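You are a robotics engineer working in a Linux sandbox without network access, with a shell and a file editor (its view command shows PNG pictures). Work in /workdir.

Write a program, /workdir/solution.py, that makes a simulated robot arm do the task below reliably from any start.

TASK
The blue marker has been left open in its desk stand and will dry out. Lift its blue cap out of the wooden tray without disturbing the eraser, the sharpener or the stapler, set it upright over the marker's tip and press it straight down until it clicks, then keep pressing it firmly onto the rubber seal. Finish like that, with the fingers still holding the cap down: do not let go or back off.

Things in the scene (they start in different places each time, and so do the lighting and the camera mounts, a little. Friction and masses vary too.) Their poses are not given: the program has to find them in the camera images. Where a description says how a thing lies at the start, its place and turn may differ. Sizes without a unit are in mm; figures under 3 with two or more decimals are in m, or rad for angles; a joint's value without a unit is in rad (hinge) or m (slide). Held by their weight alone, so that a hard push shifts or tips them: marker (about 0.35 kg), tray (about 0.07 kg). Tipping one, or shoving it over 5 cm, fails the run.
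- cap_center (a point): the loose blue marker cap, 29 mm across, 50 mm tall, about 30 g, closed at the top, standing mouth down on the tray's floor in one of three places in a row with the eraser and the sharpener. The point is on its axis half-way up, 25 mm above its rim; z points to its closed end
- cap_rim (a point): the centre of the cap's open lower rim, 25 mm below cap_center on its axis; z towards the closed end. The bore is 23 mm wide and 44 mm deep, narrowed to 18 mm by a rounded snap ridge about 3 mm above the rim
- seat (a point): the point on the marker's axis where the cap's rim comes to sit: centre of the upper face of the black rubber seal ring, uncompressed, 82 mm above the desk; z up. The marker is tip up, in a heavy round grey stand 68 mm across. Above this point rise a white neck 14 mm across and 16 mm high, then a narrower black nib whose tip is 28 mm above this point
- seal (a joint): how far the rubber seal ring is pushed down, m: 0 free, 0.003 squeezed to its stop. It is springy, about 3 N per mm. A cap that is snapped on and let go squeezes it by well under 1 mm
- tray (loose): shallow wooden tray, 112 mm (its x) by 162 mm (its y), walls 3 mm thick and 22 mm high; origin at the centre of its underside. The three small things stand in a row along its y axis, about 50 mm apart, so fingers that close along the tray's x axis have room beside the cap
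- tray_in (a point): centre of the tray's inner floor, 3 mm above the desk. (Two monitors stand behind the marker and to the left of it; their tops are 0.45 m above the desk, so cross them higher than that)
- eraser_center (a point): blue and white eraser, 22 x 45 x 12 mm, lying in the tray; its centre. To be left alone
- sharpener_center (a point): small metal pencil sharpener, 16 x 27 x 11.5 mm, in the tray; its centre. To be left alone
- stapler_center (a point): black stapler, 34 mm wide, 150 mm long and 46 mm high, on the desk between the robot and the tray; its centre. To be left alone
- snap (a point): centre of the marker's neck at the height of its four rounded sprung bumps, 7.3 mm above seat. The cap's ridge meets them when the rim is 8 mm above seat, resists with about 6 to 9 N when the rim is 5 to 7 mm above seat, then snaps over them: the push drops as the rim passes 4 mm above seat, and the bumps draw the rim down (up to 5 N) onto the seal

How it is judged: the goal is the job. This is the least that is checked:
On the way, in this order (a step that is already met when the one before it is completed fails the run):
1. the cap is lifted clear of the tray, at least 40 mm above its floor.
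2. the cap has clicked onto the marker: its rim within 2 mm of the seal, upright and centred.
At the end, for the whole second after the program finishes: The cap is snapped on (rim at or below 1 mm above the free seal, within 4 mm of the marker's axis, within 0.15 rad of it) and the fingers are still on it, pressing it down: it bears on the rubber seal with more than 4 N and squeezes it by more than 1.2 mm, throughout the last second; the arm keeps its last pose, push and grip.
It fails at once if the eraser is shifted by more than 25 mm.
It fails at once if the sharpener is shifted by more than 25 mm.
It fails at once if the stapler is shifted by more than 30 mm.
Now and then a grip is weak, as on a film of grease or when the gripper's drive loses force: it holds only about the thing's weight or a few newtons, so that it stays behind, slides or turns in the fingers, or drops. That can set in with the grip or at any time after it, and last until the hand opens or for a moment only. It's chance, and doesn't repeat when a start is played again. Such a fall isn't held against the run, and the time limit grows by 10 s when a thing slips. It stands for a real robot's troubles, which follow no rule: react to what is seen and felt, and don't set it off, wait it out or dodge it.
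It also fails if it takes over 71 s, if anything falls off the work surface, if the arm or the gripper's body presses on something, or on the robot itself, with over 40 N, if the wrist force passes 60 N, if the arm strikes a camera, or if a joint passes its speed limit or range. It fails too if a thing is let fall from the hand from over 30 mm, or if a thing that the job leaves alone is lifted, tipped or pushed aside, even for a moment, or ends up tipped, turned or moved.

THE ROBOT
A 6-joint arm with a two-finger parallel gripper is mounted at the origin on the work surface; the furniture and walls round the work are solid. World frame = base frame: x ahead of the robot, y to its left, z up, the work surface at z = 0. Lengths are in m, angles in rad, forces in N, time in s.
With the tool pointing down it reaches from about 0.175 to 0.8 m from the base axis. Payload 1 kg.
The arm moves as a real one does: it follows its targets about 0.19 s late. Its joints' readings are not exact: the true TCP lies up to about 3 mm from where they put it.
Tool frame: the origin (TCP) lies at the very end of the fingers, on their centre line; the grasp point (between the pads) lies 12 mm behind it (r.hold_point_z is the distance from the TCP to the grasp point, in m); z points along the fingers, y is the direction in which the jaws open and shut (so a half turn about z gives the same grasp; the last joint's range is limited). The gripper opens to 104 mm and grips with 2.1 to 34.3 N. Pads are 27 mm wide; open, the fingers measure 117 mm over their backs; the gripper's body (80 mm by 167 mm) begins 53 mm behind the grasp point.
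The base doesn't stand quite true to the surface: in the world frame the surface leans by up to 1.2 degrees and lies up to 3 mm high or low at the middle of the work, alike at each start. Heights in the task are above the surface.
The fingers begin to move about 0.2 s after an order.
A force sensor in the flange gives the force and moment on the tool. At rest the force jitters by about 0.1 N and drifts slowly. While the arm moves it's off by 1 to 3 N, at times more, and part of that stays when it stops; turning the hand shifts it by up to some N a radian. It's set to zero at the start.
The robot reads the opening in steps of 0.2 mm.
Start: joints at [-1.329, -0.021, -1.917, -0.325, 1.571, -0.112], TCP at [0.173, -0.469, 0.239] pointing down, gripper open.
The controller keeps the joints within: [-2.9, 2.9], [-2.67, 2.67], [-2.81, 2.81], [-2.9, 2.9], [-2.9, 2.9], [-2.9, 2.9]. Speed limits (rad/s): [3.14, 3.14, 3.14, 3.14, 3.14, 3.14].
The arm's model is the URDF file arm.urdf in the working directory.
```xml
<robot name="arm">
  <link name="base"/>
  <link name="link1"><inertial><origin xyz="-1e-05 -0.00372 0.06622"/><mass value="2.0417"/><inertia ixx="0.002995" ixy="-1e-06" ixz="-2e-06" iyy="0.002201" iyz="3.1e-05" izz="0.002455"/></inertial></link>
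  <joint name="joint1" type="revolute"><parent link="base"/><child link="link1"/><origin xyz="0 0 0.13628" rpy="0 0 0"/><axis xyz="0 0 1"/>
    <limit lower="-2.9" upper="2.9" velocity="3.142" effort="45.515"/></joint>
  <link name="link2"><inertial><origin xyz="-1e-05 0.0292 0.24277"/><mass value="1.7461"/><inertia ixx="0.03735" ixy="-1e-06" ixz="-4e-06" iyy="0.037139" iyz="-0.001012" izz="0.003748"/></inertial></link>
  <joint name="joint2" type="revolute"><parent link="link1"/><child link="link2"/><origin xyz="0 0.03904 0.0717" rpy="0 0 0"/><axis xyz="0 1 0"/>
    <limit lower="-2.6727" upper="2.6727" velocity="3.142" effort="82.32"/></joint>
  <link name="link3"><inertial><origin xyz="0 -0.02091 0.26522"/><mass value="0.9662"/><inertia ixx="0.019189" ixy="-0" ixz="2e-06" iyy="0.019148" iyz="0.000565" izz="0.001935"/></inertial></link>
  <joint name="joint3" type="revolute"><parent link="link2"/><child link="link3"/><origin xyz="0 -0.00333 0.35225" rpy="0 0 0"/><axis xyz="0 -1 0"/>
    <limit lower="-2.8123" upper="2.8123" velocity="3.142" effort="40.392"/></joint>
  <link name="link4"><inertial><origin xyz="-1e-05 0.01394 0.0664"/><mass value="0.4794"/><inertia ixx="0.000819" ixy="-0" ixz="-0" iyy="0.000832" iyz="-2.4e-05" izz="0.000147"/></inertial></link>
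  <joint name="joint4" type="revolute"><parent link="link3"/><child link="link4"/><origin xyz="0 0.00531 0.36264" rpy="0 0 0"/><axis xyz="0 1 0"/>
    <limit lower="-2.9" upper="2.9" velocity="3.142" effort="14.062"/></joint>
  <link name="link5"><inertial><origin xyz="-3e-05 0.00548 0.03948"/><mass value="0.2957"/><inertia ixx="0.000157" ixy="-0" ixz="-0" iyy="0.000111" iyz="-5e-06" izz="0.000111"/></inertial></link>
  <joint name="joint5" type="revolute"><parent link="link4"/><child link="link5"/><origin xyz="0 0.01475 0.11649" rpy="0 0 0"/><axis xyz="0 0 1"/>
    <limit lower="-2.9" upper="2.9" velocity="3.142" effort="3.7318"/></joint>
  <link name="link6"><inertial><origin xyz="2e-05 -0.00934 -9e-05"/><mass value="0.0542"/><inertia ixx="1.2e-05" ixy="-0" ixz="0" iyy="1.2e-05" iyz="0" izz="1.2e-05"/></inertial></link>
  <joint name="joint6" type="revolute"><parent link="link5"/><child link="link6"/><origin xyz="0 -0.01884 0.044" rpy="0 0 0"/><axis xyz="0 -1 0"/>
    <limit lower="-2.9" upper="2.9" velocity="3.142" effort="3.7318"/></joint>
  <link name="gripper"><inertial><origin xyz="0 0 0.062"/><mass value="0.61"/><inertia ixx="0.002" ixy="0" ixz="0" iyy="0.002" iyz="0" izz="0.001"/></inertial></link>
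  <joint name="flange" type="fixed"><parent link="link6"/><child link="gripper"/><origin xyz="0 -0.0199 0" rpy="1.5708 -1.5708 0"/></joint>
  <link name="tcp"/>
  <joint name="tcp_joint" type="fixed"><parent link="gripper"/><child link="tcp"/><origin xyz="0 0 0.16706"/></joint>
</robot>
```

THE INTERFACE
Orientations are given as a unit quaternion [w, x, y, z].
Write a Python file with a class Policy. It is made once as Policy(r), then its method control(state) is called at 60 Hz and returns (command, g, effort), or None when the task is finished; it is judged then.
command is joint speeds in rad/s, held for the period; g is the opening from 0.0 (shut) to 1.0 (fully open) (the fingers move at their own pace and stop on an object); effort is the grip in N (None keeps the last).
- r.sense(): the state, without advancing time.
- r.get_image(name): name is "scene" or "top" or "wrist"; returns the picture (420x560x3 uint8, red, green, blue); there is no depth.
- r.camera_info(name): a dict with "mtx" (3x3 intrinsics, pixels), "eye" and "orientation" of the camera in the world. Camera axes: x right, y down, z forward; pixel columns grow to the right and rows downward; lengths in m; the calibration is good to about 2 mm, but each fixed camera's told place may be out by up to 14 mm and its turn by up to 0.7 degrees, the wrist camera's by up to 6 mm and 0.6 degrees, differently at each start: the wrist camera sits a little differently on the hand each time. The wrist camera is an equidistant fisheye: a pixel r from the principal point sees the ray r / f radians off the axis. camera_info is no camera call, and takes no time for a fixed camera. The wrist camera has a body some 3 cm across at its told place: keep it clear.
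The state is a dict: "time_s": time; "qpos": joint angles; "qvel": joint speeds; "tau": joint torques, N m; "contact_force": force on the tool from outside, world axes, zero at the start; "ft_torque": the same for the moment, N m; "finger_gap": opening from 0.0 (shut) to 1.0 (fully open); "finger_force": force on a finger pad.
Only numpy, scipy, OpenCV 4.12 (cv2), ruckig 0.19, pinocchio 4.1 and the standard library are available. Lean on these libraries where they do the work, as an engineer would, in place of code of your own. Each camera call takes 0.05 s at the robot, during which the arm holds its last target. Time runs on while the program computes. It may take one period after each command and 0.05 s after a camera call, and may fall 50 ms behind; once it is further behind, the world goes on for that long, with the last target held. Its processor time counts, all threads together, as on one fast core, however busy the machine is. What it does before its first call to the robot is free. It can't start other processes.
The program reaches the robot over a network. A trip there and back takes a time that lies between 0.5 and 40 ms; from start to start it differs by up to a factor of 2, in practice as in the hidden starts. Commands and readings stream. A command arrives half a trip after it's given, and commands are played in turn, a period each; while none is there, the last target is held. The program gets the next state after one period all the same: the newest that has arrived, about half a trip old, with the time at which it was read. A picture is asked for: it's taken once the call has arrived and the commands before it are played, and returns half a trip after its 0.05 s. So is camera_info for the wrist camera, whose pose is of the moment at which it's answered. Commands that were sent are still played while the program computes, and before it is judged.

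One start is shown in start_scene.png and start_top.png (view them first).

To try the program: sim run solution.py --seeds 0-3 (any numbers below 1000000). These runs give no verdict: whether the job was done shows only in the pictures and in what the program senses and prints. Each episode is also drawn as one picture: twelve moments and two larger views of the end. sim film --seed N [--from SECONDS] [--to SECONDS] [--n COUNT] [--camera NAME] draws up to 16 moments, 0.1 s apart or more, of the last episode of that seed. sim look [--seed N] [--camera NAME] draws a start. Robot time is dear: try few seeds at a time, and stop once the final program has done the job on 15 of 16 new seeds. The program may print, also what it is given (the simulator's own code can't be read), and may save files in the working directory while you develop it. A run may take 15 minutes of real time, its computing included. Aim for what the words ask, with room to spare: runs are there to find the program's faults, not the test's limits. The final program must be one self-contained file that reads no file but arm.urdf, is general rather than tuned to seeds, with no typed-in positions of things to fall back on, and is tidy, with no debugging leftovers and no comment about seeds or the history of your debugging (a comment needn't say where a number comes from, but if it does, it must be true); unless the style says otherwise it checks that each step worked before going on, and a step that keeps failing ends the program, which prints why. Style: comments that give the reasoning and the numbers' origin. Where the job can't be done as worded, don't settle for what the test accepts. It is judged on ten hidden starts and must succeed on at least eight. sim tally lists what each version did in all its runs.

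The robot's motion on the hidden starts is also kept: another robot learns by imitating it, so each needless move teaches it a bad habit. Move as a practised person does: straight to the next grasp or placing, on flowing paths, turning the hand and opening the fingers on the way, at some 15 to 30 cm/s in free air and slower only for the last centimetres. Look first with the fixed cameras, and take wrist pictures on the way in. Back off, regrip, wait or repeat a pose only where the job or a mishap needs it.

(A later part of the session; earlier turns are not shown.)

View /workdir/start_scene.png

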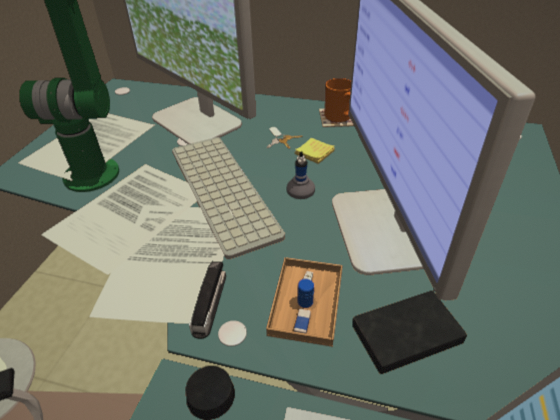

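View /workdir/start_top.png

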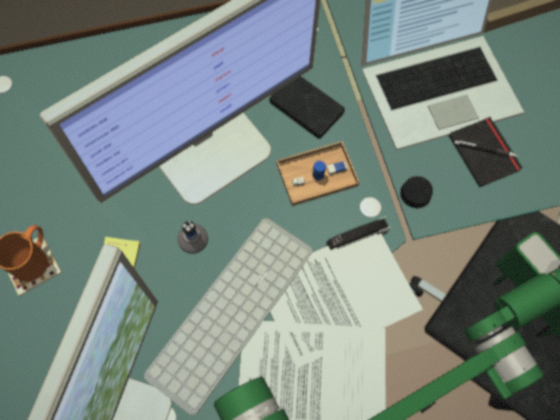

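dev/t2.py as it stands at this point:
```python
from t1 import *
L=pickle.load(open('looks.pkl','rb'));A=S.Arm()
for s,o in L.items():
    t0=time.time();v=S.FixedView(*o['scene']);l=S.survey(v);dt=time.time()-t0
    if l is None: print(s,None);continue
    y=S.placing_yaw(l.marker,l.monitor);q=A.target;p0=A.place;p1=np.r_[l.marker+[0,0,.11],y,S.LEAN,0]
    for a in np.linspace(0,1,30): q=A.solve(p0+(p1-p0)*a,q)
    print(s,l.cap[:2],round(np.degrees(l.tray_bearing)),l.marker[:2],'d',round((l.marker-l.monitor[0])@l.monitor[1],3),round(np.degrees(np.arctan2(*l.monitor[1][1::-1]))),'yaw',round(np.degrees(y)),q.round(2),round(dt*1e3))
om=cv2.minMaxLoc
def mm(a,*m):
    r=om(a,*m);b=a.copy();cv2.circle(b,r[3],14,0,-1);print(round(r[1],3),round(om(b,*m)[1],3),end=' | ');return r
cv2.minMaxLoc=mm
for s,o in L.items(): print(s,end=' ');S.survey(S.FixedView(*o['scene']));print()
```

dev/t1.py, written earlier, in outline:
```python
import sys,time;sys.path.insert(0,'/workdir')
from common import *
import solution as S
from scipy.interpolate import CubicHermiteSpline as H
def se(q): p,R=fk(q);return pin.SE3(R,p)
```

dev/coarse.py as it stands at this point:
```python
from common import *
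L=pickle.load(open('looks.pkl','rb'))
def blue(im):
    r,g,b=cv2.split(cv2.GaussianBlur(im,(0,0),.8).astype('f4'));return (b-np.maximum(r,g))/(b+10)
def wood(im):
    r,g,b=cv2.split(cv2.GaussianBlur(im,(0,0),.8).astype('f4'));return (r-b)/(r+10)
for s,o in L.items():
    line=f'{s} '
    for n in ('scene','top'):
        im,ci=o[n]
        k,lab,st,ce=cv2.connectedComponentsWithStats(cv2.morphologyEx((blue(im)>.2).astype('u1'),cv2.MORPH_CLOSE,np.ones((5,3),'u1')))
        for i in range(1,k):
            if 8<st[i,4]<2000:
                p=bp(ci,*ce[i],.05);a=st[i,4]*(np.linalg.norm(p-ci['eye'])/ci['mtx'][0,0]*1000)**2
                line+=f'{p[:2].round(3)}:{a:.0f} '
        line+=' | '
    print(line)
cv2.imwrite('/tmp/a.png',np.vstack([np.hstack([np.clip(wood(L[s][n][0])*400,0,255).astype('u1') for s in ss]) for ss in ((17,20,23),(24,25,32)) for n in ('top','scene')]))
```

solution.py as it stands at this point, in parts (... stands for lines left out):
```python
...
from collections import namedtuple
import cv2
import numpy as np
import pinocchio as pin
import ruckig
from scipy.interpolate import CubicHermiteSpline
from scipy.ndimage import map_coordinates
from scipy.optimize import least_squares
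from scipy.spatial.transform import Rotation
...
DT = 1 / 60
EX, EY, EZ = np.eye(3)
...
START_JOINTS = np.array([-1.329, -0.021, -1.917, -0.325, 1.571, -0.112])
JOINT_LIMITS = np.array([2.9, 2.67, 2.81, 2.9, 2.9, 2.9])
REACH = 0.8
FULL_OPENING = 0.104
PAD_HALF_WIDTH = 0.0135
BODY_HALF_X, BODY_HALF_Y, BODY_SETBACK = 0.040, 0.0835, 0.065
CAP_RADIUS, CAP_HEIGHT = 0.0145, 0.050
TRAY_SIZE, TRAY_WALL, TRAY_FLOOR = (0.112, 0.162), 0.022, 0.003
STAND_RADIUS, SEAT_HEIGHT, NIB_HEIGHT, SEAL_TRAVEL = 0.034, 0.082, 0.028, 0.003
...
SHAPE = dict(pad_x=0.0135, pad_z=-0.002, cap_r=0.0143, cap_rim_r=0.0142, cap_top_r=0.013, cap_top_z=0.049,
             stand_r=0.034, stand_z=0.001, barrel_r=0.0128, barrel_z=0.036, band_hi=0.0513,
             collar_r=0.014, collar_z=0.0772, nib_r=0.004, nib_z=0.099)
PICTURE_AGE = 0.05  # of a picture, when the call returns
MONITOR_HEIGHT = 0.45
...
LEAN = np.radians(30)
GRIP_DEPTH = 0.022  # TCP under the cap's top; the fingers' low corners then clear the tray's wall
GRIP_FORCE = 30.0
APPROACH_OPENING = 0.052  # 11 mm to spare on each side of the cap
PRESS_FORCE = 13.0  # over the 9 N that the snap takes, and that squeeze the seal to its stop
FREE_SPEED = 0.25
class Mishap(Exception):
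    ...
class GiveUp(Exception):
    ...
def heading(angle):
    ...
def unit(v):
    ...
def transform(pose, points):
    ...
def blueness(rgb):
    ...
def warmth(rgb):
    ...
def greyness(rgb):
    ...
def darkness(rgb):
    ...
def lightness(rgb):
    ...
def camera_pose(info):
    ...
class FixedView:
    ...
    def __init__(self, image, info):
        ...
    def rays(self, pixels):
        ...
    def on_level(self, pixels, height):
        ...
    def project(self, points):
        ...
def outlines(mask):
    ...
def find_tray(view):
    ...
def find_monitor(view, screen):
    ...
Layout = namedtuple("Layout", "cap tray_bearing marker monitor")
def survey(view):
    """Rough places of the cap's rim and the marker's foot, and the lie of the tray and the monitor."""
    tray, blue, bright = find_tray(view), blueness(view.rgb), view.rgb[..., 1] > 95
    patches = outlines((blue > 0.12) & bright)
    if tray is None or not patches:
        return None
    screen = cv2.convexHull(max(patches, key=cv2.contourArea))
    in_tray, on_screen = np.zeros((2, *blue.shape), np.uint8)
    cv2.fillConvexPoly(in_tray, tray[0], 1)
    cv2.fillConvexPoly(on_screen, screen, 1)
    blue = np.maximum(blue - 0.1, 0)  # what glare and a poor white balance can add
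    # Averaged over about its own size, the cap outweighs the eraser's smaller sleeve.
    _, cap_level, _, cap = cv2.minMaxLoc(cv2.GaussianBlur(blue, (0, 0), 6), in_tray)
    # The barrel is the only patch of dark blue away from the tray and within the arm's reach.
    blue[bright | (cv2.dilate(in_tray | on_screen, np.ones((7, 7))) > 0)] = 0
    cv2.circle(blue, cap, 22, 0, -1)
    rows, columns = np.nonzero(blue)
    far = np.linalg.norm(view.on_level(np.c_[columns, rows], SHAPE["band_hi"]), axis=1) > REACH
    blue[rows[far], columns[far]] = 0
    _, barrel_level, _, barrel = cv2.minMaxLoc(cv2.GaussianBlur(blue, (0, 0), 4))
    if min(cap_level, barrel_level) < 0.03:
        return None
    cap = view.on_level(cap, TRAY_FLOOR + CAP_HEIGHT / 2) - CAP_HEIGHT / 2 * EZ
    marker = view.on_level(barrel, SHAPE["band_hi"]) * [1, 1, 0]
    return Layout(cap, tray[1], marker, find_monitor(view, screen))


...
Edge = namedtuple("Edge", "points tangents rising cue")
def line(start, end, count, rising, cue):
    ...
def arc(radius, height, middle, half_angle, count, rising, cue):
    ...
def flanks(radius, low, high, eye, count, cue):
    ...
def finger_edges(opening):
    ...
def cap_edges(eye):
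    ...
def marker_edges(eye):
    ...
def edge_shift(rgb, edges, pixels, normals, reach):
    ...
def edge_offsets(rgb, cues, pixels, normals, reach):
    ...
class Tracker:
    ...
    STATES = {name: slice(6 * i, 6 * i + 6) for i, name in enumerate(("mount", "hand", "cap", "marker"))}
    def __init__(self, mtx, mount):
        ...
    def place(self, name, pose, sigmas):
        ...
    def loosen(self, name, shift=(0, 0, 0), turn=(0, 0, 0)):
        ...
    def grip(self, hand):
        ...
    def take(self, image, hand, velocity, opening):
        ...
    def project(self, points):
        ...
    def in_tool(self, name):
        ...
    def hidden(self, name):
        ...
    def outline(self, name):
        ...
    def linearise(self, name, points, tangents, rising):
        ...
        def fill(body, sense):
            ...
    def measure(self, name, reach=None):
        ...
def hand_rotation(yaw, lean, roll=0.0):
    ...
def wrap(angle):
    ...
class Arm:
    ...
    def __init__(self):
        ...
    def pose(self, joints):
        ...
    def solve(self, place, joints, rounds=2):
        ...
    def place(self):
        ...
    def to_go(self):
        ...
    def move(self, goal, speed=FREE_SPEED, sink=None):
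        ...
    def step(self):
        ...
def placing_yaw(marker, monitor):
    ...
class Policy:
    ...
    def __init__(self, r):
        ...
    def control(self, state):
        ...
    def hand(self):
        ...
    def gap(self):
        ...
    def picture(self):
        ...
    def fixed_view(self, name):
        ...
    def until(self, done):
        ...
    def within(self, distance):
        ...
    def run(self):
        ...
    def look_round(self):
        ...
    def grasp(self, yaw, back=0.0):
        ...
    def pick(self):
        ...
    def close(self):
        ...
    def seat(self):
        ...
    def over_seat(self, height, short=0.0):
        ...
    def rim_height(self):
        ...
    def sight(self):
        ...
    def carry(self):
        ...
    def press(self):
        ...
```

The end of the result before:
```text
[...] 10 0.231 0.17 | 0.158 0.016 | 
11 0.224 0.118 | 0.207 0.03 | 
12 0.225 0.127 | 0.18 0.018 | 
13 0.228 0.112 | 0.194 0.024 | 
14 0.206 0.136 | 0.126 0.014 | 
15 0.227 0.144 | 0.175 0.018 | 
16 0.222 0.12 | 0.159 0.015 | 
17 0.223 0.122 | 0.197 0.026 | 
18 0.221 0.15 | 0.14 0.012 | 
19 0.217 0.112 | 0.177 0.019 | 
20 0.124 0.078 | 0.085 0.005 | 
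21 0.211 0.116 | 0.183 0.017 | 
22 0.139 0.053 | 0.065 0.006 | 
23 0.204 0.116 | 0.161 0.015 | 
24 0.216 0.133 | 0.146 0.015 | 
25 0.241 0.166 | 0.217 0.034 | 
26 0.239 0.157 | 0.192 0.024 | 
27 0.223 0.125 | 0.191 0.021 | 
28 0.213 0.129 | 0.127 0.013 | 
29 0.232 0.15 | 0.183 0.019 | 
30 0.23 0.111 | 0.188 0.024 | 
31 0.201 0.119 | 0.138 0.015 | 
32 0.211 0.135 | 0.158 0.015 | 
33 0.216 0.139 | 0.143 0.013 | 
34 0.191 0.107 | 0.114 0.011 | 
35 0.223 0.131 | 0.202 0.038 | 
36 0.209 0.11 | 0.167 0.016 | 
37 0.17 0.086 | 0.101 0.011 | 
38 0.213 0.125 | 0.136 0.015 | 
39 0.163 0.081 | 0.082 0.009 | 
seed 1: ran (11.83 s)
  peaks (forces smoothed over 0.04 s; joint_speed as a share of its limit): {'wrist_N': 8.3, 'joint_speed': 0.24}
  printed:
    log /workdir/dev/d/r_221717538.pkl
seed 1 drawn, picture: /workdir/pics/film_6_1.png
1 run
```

```bash
cd /workdir; python - <<'E'
s=open('solution.py').read()
s=s.replace("tray, blue, bright = find_tray(view), blueness(view.rgb), view.rgb[..., 1] > 95\n    patches = outlines((blue > 0.12) & bright)","tray, blue = find_tray(view), blueness(view.rgb)\n    patches = outlines((blue > 0.12) & (view.rgb[..., 2] > 105))")
s=s.replace("blue[bright | (","blue[(view.rgb[..., 1] > 95) | (")
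open('solution.py','w').write(s)
E
cd dev; python t2.py | head -30 | awk '{printf "%s ", $0 ~ / d / ? gensub(/.* d ([-0-9.]+) .*/,"\\1",1) : ""}' 2>/dev/null; cat > show.py <<'E'
from t1 import *
def load(f=None):
    return pickle.load(open(f or sorted(glob.glob('d/r_*'))[-1],'rb'))
def summary(d,img='/tmp/a.png'):
    I={}
    for m in d['meas']:
        b='mount' if m['name']=='fingers' else m['name'];P=m['poses'][b];p=d['pics'][m['pic']]
        v=np.linalg.norm(fk(p['after']['qpos'])[0]-fk(p['before']['qpos'])[0])/(p['after']['time_s']-p['before']['time_s'])
        print(m['pic'],round(p['after']['time_s'],2),'v%.2f'%v,m['name'],m['ok'],round(m['fit'],2),(P[:3,3]*1e3).round(1),np.degrees(P[:2,2]).round(1),(np.sqrt(np.diag(m['cov'])[S.Tracker.STATES[b]])*1e3).round(1)[:5],round(m['cpu']*1e3))
        T=S.Tracker(d['ci_wrist']['mtx'],pin.SE3.Identity());T.poses={k:pin.SE3(v) for k,v in m['poses'].items()};T.held=m['held'];T.opening=m['opening'];T.rgb=p['im'].astype('f4')
        I[m['pic']]=draw(T,[x['name'] for x in d['meas'] if x['pic']==m['pic']],2,(60,370,170,450))
    I=list(I.values())[1:];I+=[I[0]*0]*(-len(I)%4)
    cv2.imwrite(img,np.vstack([np.hstack(I[i:i+4]) for i in range(0,len(I),4)])[...,::-1])
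def trace(d,k=6,t0=0):
    for st,pl,op,rim in d['log'][::k]:
        if st['time_s']>t0: print('%.2f'%st['time_s'],(pl[:3]*1e3).round(1),((fk(st['qpos'])[0]-pl[:3])*1e3).round(1),'rim %.1f'%(rim*1e3),st['contact_force'].round(1),'gap %.1f'%(st['finger_gap']*104),'ff %.1f'%st['finger_force'])
if __name__=='__main__':
    d=load(sys.argv[1] if len(sys.argv)>1 and sys.argv[1]!='-' else None);summary(d)
    if len(sys.argv)>2: trace(d,int(sys.argv[2]),float(sys.argv[3]))
E
python show.py - 5 2
```

View /tmp/a.png

View /workdir/pics/film_6_1.png

```text
0.136 0.169 0.025 0.177 0.199 0.149 0.195 0.176 0.197 0.211 0.172 0.135 0.125 0.171 0.158 0.186 0.152 0.162 0.173 0.077 0.152 0.15 0.207 0.167 0.206 0.153 0.148 0.007 0.208 0.124 0 0.12 v0.00 fingers True 1.0 [  74.5  -20.1 -146.9] [-15.8   0.1] [0.6 0.8 0.5 3.7 4.7] 4
1 1.88 v0.27 fingers True 0.95 [  74.5  -20.2 -146.8] [-15.8   0.2] [0.6 0.7 0.4 3.4 4.5] 3
1 1.88 v0.27 cap True 1.0 [ 600.5 -284.2    0.6] [ 0.1 -0.2] [ 1.6  1.4  1.4 10.8  8. ] 8
2 2.27 v0.23 cap True 0.97 [ 599.3 -285.3    1.9] [ 0.  -0.2] [0.8 1.  0.9 9.7 5.2] 5
3 2.8 v0.11 cap True 0.99 [ 598.5 -287.     3.3] [-0.1 -0.3] [0.2 0.5 0.6 8.4 3.8] 4
4 5.09 v0.25 cap True 0.93 [19.2  0.2 19.4] [-28.1   0. ] [ 0.2  0.1  0.4  3.  12.5] 4
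4 5.09 v0.25 marker True 0.98 [506.7  69.1   2.9] [-0.1 -0.1] [ 0.8  2.   1.7 11.3  7. ] 8
5 5.75 v0.15 cap True 1.0 [19.4  0.2 19. ] [-27.9   0. ] [ 0.2  0.1  0.4  2.9 12.1] 2
5 5.75 v0.15 marker True 0.98 [506.6  68.    3.8] [ 0.1 -0.9] [0.5 1.  1.1 5.9 3.9] 8
6 6.34 v0.06 cap True 1.0 [19.4  0.1 18.8] [-27.9   0. ] [ 0.2  0.1  0.3  2.9 11.7] 4
6 6.34 v0.06 marker True 0.96 [506.5  67.8   4.6] [ 0.3 -1.1] [0.4 0.5 0.9 4.5 3.1] 8
7 10.53 v0.00 cap False 0.25 [19.4  0.1 18.8] [-27.9   0. ] [ 0.2  0.1  0.3  2.9 11.7] 4
7 10.53 v0.00 marker True 0.84 [508.3  67.9   4. ] [-0.3 -1. ] [0.3 0.4 0.7 3.9 2.7] 4
2.02 [ 582.4 -332.   109.3] [-38.9 -15.4  17.6] rim nan [-2.6 -2.4 -3.4] gap 104.0 ff 0.0
2.10 [ 593.1 -322.7   95.5] [-34.2 -20.2  25.7] rim nan [-2.1 -2.5 -2.7] gap 103.6 ff 0.0
2.18 [ 597.7 -313.4   82.4] [-24.8 -22.8  29.6] rim nan [-1.1 -1.8 -3.6] gap 88.4 ff 0.0
2.33 [ 598.9 -305.4   74.2] [ -7.6 -13.4  18.8] rim nan [-1.  -1.4 -3.4] gap 56.0 ff 0.0
2.41 [ 599.5 -297.5   69.7] [ -3.3 -15.7  15.9] rim nan [-1.9 -3.4 -2.9] gap 52.8 ff 0.0
2.49 [ 599.5 -289.2   64.3] [ -1.3 -18.   14.5] rim nan [-2.  -2.3 -3.6] gap 52.2 ff 0.0
2.58 [ 599.5 -282.2   56.3] [ -0.4 -18.4  16.5] rim nan [-2.  -2.2 -3.6] gap 52.0 ff 0.0
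2.66 [ 599.5 -279.8   47.9] [ -0.4 -13.8  18. ] rim nan [-2.1 -3.  -2.5] gap 52.0 ff 0.0
2.74 [ 599.5 -279.7   39.6] [ 0.2 -7.2 19.5] rim nan [-2.8 -3.6 -2.3] gap 52.0 ff 0.0
2.88 [ 598.8 -280.7   32.6] [ 1.  -0.4 14.4] rim nan [-2.9 -2.2 -3.2] gap 52.0 ff 0.0
2.97 [ 598.7 -281.4   30.4] [ 1.1  0.8 11. ] rim nan [-2.9 -2.6 -3.2] gap 52.0 ff 0.0
3.05 [ 598.7 -281.4   31.1] [0.7 1.1 4.8] rim nan [-2.3 -3.3 -4. ] gap 52.0 ff 0.0
3.13 [ 598.7 -281.4   31.3] [0.5 1.1 1.7] rim nan [-2.9 -2.6 -3. ] gap 52.0 ff 0.0
3.22 [ 598.7 -281.4   31.3] [0.6 0.7 0.8] rim nan [-2.  -2.4 -3.4] gap 52.0 ff 0.0
3.30 [ 598.7 -281.4   31.3] [0.5 0.4 0.5] rim nan [-2.6 -2.9 -3.3] gap 52.0 ff 0.0
3.38 [ 598.7 -281.4   31.3] [0.5 0.2 0.3] rim nan [-2.2 -2.6 -3.7] gap 44.0 ff 0.0
3.47 [ 598.7 -281.4   31.3] [0.4 0.1 0.2] rim -78.7 [-2.1 -2.4 -3.1] gap 28.8 ff 30.0
3.55 [ 598.7 -281.4   33.4] [ 0.4  0.1 -1.9] rim -78.7 [-2.  -2.1 -3.1] gap 28.8 ff 30.0
3.63 [ 598.7 -281.4   41. ] [ 0.3  0.  -9.6] rim -78.8 [-2.  -2.5 -3.6] gap 27.8 ff 13.2
3.72 [ 598.7 -281.4   54.6] [ -0.8   0.7 -22.9] rim -78.5 [-2.2 -2.5 -4.8] gap 27.8 ff 7.6
3.80 [ 598.3 -281.    71.1] [ -1.3   0.9 -34.1] rim -73.2 [-1.6 -2.6 -5.3] gap 27.8 ff 7.4
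3.88 [ 594.2 -277.    87.8] [  3.1  -3.4 -39. ] rim -61.4 [-2.4 -2.9 -5.4] gap 27.8 ff 7.4
3.97 [ 584.1 -266.8  104.4] [ 12.8 -13.7 -40.3] rim -46.0 [-2.4 -2.6 -6.8] gap 27.8 ff 7.4
4.05 [ 568.5 -250.5  121.1] [ 24.5 -28.4 -40.2] rim -29.3 [-1.3 -1.9 -4.2] gap 27.8 ff 7.4
4.13 [ 551.3 -230.2  137.8] [ 32.9 -42.1 -39.7] rim -12.1 [-1.  -2.8 -4.2] gap 27.8 ff 7.4
4.22 [ 537.2 -209.4  154.3] [ 34.9 -49.1 -39.4] rim 4.7 [-0.8 -4.  -4.2] gap 27.8 ff 7.4
4.30 [ 529.1 -188.5  168.1] [ 29.2 -52.4 -36.3] rim 21.6 [ 0.5 -2.6 -4.6] gap 27.8 ff 7.4
4.38 [ 526.7 -167.7  175.9] [ 19.3 -53.8 -27.8] rim 37.9 [-0.3 -1.7 -2.6] gap 27.8 ff 7.4
4.47 [ 526.6 -146.9  178.1] [ 10.8 -54.3 -16.3] rim 51.7 [-0.  -1.8 -4.1] gap 27.8 ff 7.4
4.55 [ 526.6 -126.   178.2] [  5.9 -54.6  -7.1] rim 60.9 [ 2.  -2.1 -2.5] gap 27.8 ff 7.4
4.63 [ 526.6 -105.2  178.2] [  3.2 -54.3  -2.5] rim 65.5 [ 2.4 -1.9 -3.9] gap 27.8 ff 7.4
4.72 [526.6 -84.4 178.2] [  2.1 -53.7  -0.5] rim 67.5 [ 0.9 -2.9 -3.9] gap 27.8 ff 7.4
4.80 [526.6 -63.5 178.2] [  1.8 -52.8   0.3] rim 68.3 [ 0.3 -2.1 -3.3] gap 27.8 ff 7.4
4.88 [526.6 -42.7 178.2] [  1.7 -52.1   0.6] rim 68.7 [ 0.4 -2.7 -4.1] gap 27.8 ff 7.4
4.97 [526.6 -21.9 178.2] [  1.6 -52.    0.8] rim 68.8 [-0.1 -3.5 -3.7] gap 27.8 ff 7.4
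5.11 [526.6  -3.6 178.1] [  1.6 -35.4   0.9] rim 67.8 [ 0.7 -1.2 -3.9] gap 27.8 ff 7.4
5.19 [524.8   9.2 177.7] [  3.1 -32.8   1.3] rim 67.7 [ 0.5 -2.4 -2.9] gap 27.8 ff 7.4
5.28 [521.9  18.  177.2] [  5.5 -28.1   1.5] rim 67.5 [ 1.1 -2.5 -4.3] gap 27.8 ff 7.4
5.36 [518.9  27.3 176.7] [  6.7 -25.3   1.4] rim 66.9 [ 0.4 -2.9 -4. ] gap 27.8 ff 7.4
5.44 [515.9  39.5 176.3] [  7.2 -26.9   1.3] rim 66.3 [ 0.9 -2.2 -4.2] gap 27.8 ff 7.4
5.53 [512.9  52.  175.8] [  7.5 -28.7   1.3] rim 65.8 [ 1.1 -2.3 -3.4] gap 27.8 ff 7.4
5.61 [510.   64.1 175.3] [  7.6 -29.7   1.3] rim 65.3 [ 0.3 -1.5 -4.3] gap 27.8 ff 7.4
5.69 [507.   72.8 174.8] [  7.7 -26.5   1.2] rim 63.9 [ 0.1 -2.5 -4.7] gap 27.8 ff 7.4
5.83 [504.8  75.6 173.1] [  5.2 -11.4   2.2] rim 63.5 [ 0.6 -1.9 -4. ] gap 27.8 ff 7.4
5.92 [504.6  74.6 168.4] [ 3.3 -4.7  6.4] rim 63.0 [-0.2 -1.5 -4.3] gap 27.8 ff 7.4
6.00 [504.6  74.1 163.4] [ 1.8 -1.2  9.5] rim 61.2 [-0.6 -2.5 -3.3] gap 27.8 ff 7.4
6.08 [504.6  74.1 158.4] [ 1.  -0.3 11.8] rim 58.5 [ 1.1 -2.1 -3.1] gap 27.8 ff 7.4
6.17 [504.6  74.1 153.4] [ 0.8 -0.1 12.9] rim 54.6 [ 0.4 -2.  -3.6] gap 27.8 ff 7.4
6.25 [504.6  74.1 148.4] [ 0.5 -0.1 12.9] rim 49.5 [ 0.2 -0.9 -2.9] gap 27.8 ff 7.4
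6.39 [504.7  73.9 143.8] [0.  0.2 8.9] rim 40.2 [-0.1 -1.3 -3.7] gap 27.8 ff 7.4
6.47 [504.7  73.7 142.4] [0.2 0.3 6.7] rim 36.6 [ 1.  -1.7 -3.9] gap 27.8 ff 7.4
6.56 [504.7  73.7 143.1] [0.1 0.2 2.8] rim 33.4 [ 0.6 -1.5 -3.6] gap 27.8 ff 7.4
6.64 [504.7  73.7 141.8] [0.1 0.1 2.3] rim 31.7 [ 0.3 -1.7 -3.6] gap 27.8 ff 7.4
6.72 [504.7  73.7 139.7] [0.3 0.1 3.7] rim 30.9 [ 0.4 -2.  -2.9] gap 27.8 ff 7.4
6.81 [504.7  73.7 137.7] [0.3 0.1 4.5] rim 29.7 [ 0.5 -1.1 -4. ] gap 27.8 ff 7.4
6.89 [504.7  73.7 135.6] [0.3 0.1 4.9] rim 28.0 [ 0.3 -1.9 -3.6] gap 27.8 ff 7.4
6.97 [504.7  73.7 133.5] [0.2 0.  5. ] rim 26.0 [-0.1 -1.4 -3.3] gap 27.8 ff 7.4
7.06 [504.7  73.7 131.4] [0.2 0.  5. ] rim 24.0 [ 0.5 -1.6 -3.8] gap 27.8 ff 7.4
7.14 [504.7  73.7 129.3] [0.2 0.  5. ] rim 21.9 [ 0.3 -1.4 -3.4] gap 27.8 ff 7.4
7.22 [504.7  73.7 127.2] [0.2 0.  5. ] rim 19.8 [ 0.2 -2.1 -3.9] gap 27.8 ff 7.4
7.31 [504.7  73.7 125.2] [0.2 0.  5. ] rim 17.7 [ 0.  -1.8 -3.1] gap 27.8 ff 7.4
7.39 [504.7  73.7 123.1] [0.2 0.  5. ] rim 15.7 [ 0.  -2.2 -3.5] gap 27.8 ff 7.4
7.47 [504.7  73.7 121. ] [0.2 0.  5.1] rim 13.6 [ 0.2 -1.6 -2.9] gap 27.8 ff 7.4
7.56 [504.7  73.7 118.9] [0.2 0.  5.1] rim 11.5 [ 0.1 -1.9 -3.6] gap 27.8 ff 7.4
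7.64 [504.7  73.7 116.8] [0.2 0.1 5.1] rim 9.5 [ 0.  -1.8 -3.4] gap 27.8 ff 7.4
7.72 [504.7  73.7 114.7] [ 0.2 -0.   5.1] rim 7.4 [-0.1 -2.1 -2.5] gap 27.8 ff 7.4
7.81 [504.7  73.7 112.7] [ 0.3 -0.1  5.3] rim 5.5 [-1.1 -1.6 -0.5] gap 27.6 ff 30.0
7.89 [504.7  73.7 110.8] [ 1.5 -0.   6.6] rim 4.8 [-1.1 -2.2  1.8] gap 27.6 ff 30.0
7.97 [504.7  73.7 110.5] [2.5 0.2 6.1] rim 4.1 [-1.4 -2.   4.3] gap 27.6 ff 30.0
8.06 [504.7  73.7 110.3] [2.7 0.4 5.1] rim 2.9 [-2.  -1.3  3.9] gap 27.6 ff 30.0
8.14 [504.7  73.7 110.1] [2.3 0.5 3.7] rim 1.3 [ 1.5 -1.4 -0.4] gap 27.6 ff 30.0
8.22 [504.7  73.7 109.8] [-0.6 -0.5 -0.2] rim -2.8 [-0.8 -2.  -4.3] gap 27.6 ff 30.0
8.31 [504.7  73.7 109.5] [-0.3 -0.7  0. ] rim -2.9 [-0.7 -1.2 -2. ] gap 27.6 ff 30.0
8.39 [504.7  73.7 109.2] [-0.2 -0.6  0.2] rim -3.0 [-0.4 -2.  -2. ] gap 27.6 ff 30.0
8.47 [504.7  73.7 108.9] [ 0.  -0.5  0.5] rim -3.0 [-0.5 -1.9 -2.2] gap 27.6 ff 30.0
8.56 [504.7  73.7 108.6] [ 0.2 -0.5  0.7] rim -3.1 [-0.8 -2.1 -1.8] gap 27.6 ff 30.0
8.64 [504.7  73.7 108.4] [ 0.4 -0.4  0.9] rim -3.2 [-1.  -1.9 -1.3] gap 27.6 ff 30.0
8.72 [504.7  73.7 108.1] [ 0.6 -0.4  1.1] rim -3.3 [-0.7 -1.7 -1.2] gap 27.6 ff 30.0
8.81 [504.7  73.7 107.8] [ 0.6 -0.3  1.1] rim -3.5 [-0.8 -1.6 -0.6] gap 27.6 ff 30.0
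8.89 [504.7  73.7 107.6] [ 0.7 -0.3  1.2] rim -3.7 [-0.9 -2.2 -0.1] gap 27.6 ff 30.0
8.97 [504.7  73.7 107.3] [ 0.8 -0.3  1.3] rim -3.8 [-1.5 -1.9  0.2] gap 27.6 ff 30.0
9.06 [504.7  73.7 107.1] [ 0.8 -0.3  1.3] rim -4.0 [-1.3 -2.   0.7] gap 27.6 ff 30.0
9.14 [504.7  73.7 106.9] [ 0.9 -0.3  1.3] rim -4.2 [-1.  -1.7  1.5] gap 27.6 ff 30.0
9.22 [504.7  73.7 106.7] [ 0.9 -0.3  1.4] rim -4.4 [-1.  -1.9  2. ] gap 27.6 ff 30.0
9.31 [504.7  73.7 106.5] [ 1.  -0.2  1.4] rim -4.5 [-1.3 -1.8  2.3] gap 27.6 ff 30.0
9.39 [504.7  73.7 106.3] [ 1.1 -0.2  1.5] rim -4.6 [-1.5 -1.9  2.5] gap 27.6 ff 30.0
9.47 [504.7  73.7 106.1] [ 1.2 -0.2  1.6] rim -4.7 [-1.4 -2.1  3. ] gap 27.6 ff 30.0
9.56 [504.7  73.7 106. ] [ 1.3 -0.2  1.7] rim -4.8 [-1.1 -2.1  3.2] gap 27.6 ff 30.0
9.64 [504.7  73.7 105.8] [ 1.3 -0.1  1.8] rim -4.8 [-1.3 -2.2  3.1] gap 27.6 ff 30.0
9.72 [504.7  73.7 105.7] [ 1.4 -0.1  1.9] rim -4.9 [-1.2 -2.5  3.2] gap 27.6 ff 30.0
9.81 [504.7  73.7 105.5] [ 1.5 -0.   2. ] rim -4.9 [-1.4 -2.3  3.6] gap 27.6 ff 30.0
9.89 [504.7  73.7 105.4] [ 1.6 -0.   2.1] rim -5.0 [-1.2 -2.4  3.8] gap 27.6 ff 30.0
9.97 [504.7  73.7 105.2] [1.7 0.  2.2] rim -5.0 [-1.6 -2.1  3.6] gap 27.6 ff 30.0
10.06 [504.7  73.7 105.1] [1.8 0.1 2.3] rim -5.1 [-1.6 -2.4  3.9] gap 27.6 ff 30.0
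10.14 [504.7  73.7 104.9] [1.8 0.1 2.4] rim -5.1 [-1.5 -2.7  4.1] gap 27.6 ff 30.0
10.22 [504.7  73.7 104.8] [1.9 0.1 2.5] rim -5.2 [-1.5 -2.6  4.1] gap 27.6 ff 30.0
10.31 [504.7  73.7 104.7] [2.  0.2 2.6] rim -5.2 [-1.7 -2.6  4.2] gap 27.6 ff 30.0
10.39 [504.7  73.7 104.6] [2.1 0.2 2.7] rim -5.3 [-1.6 -2.7  4.1] gap 27.6 ff 30.0
```

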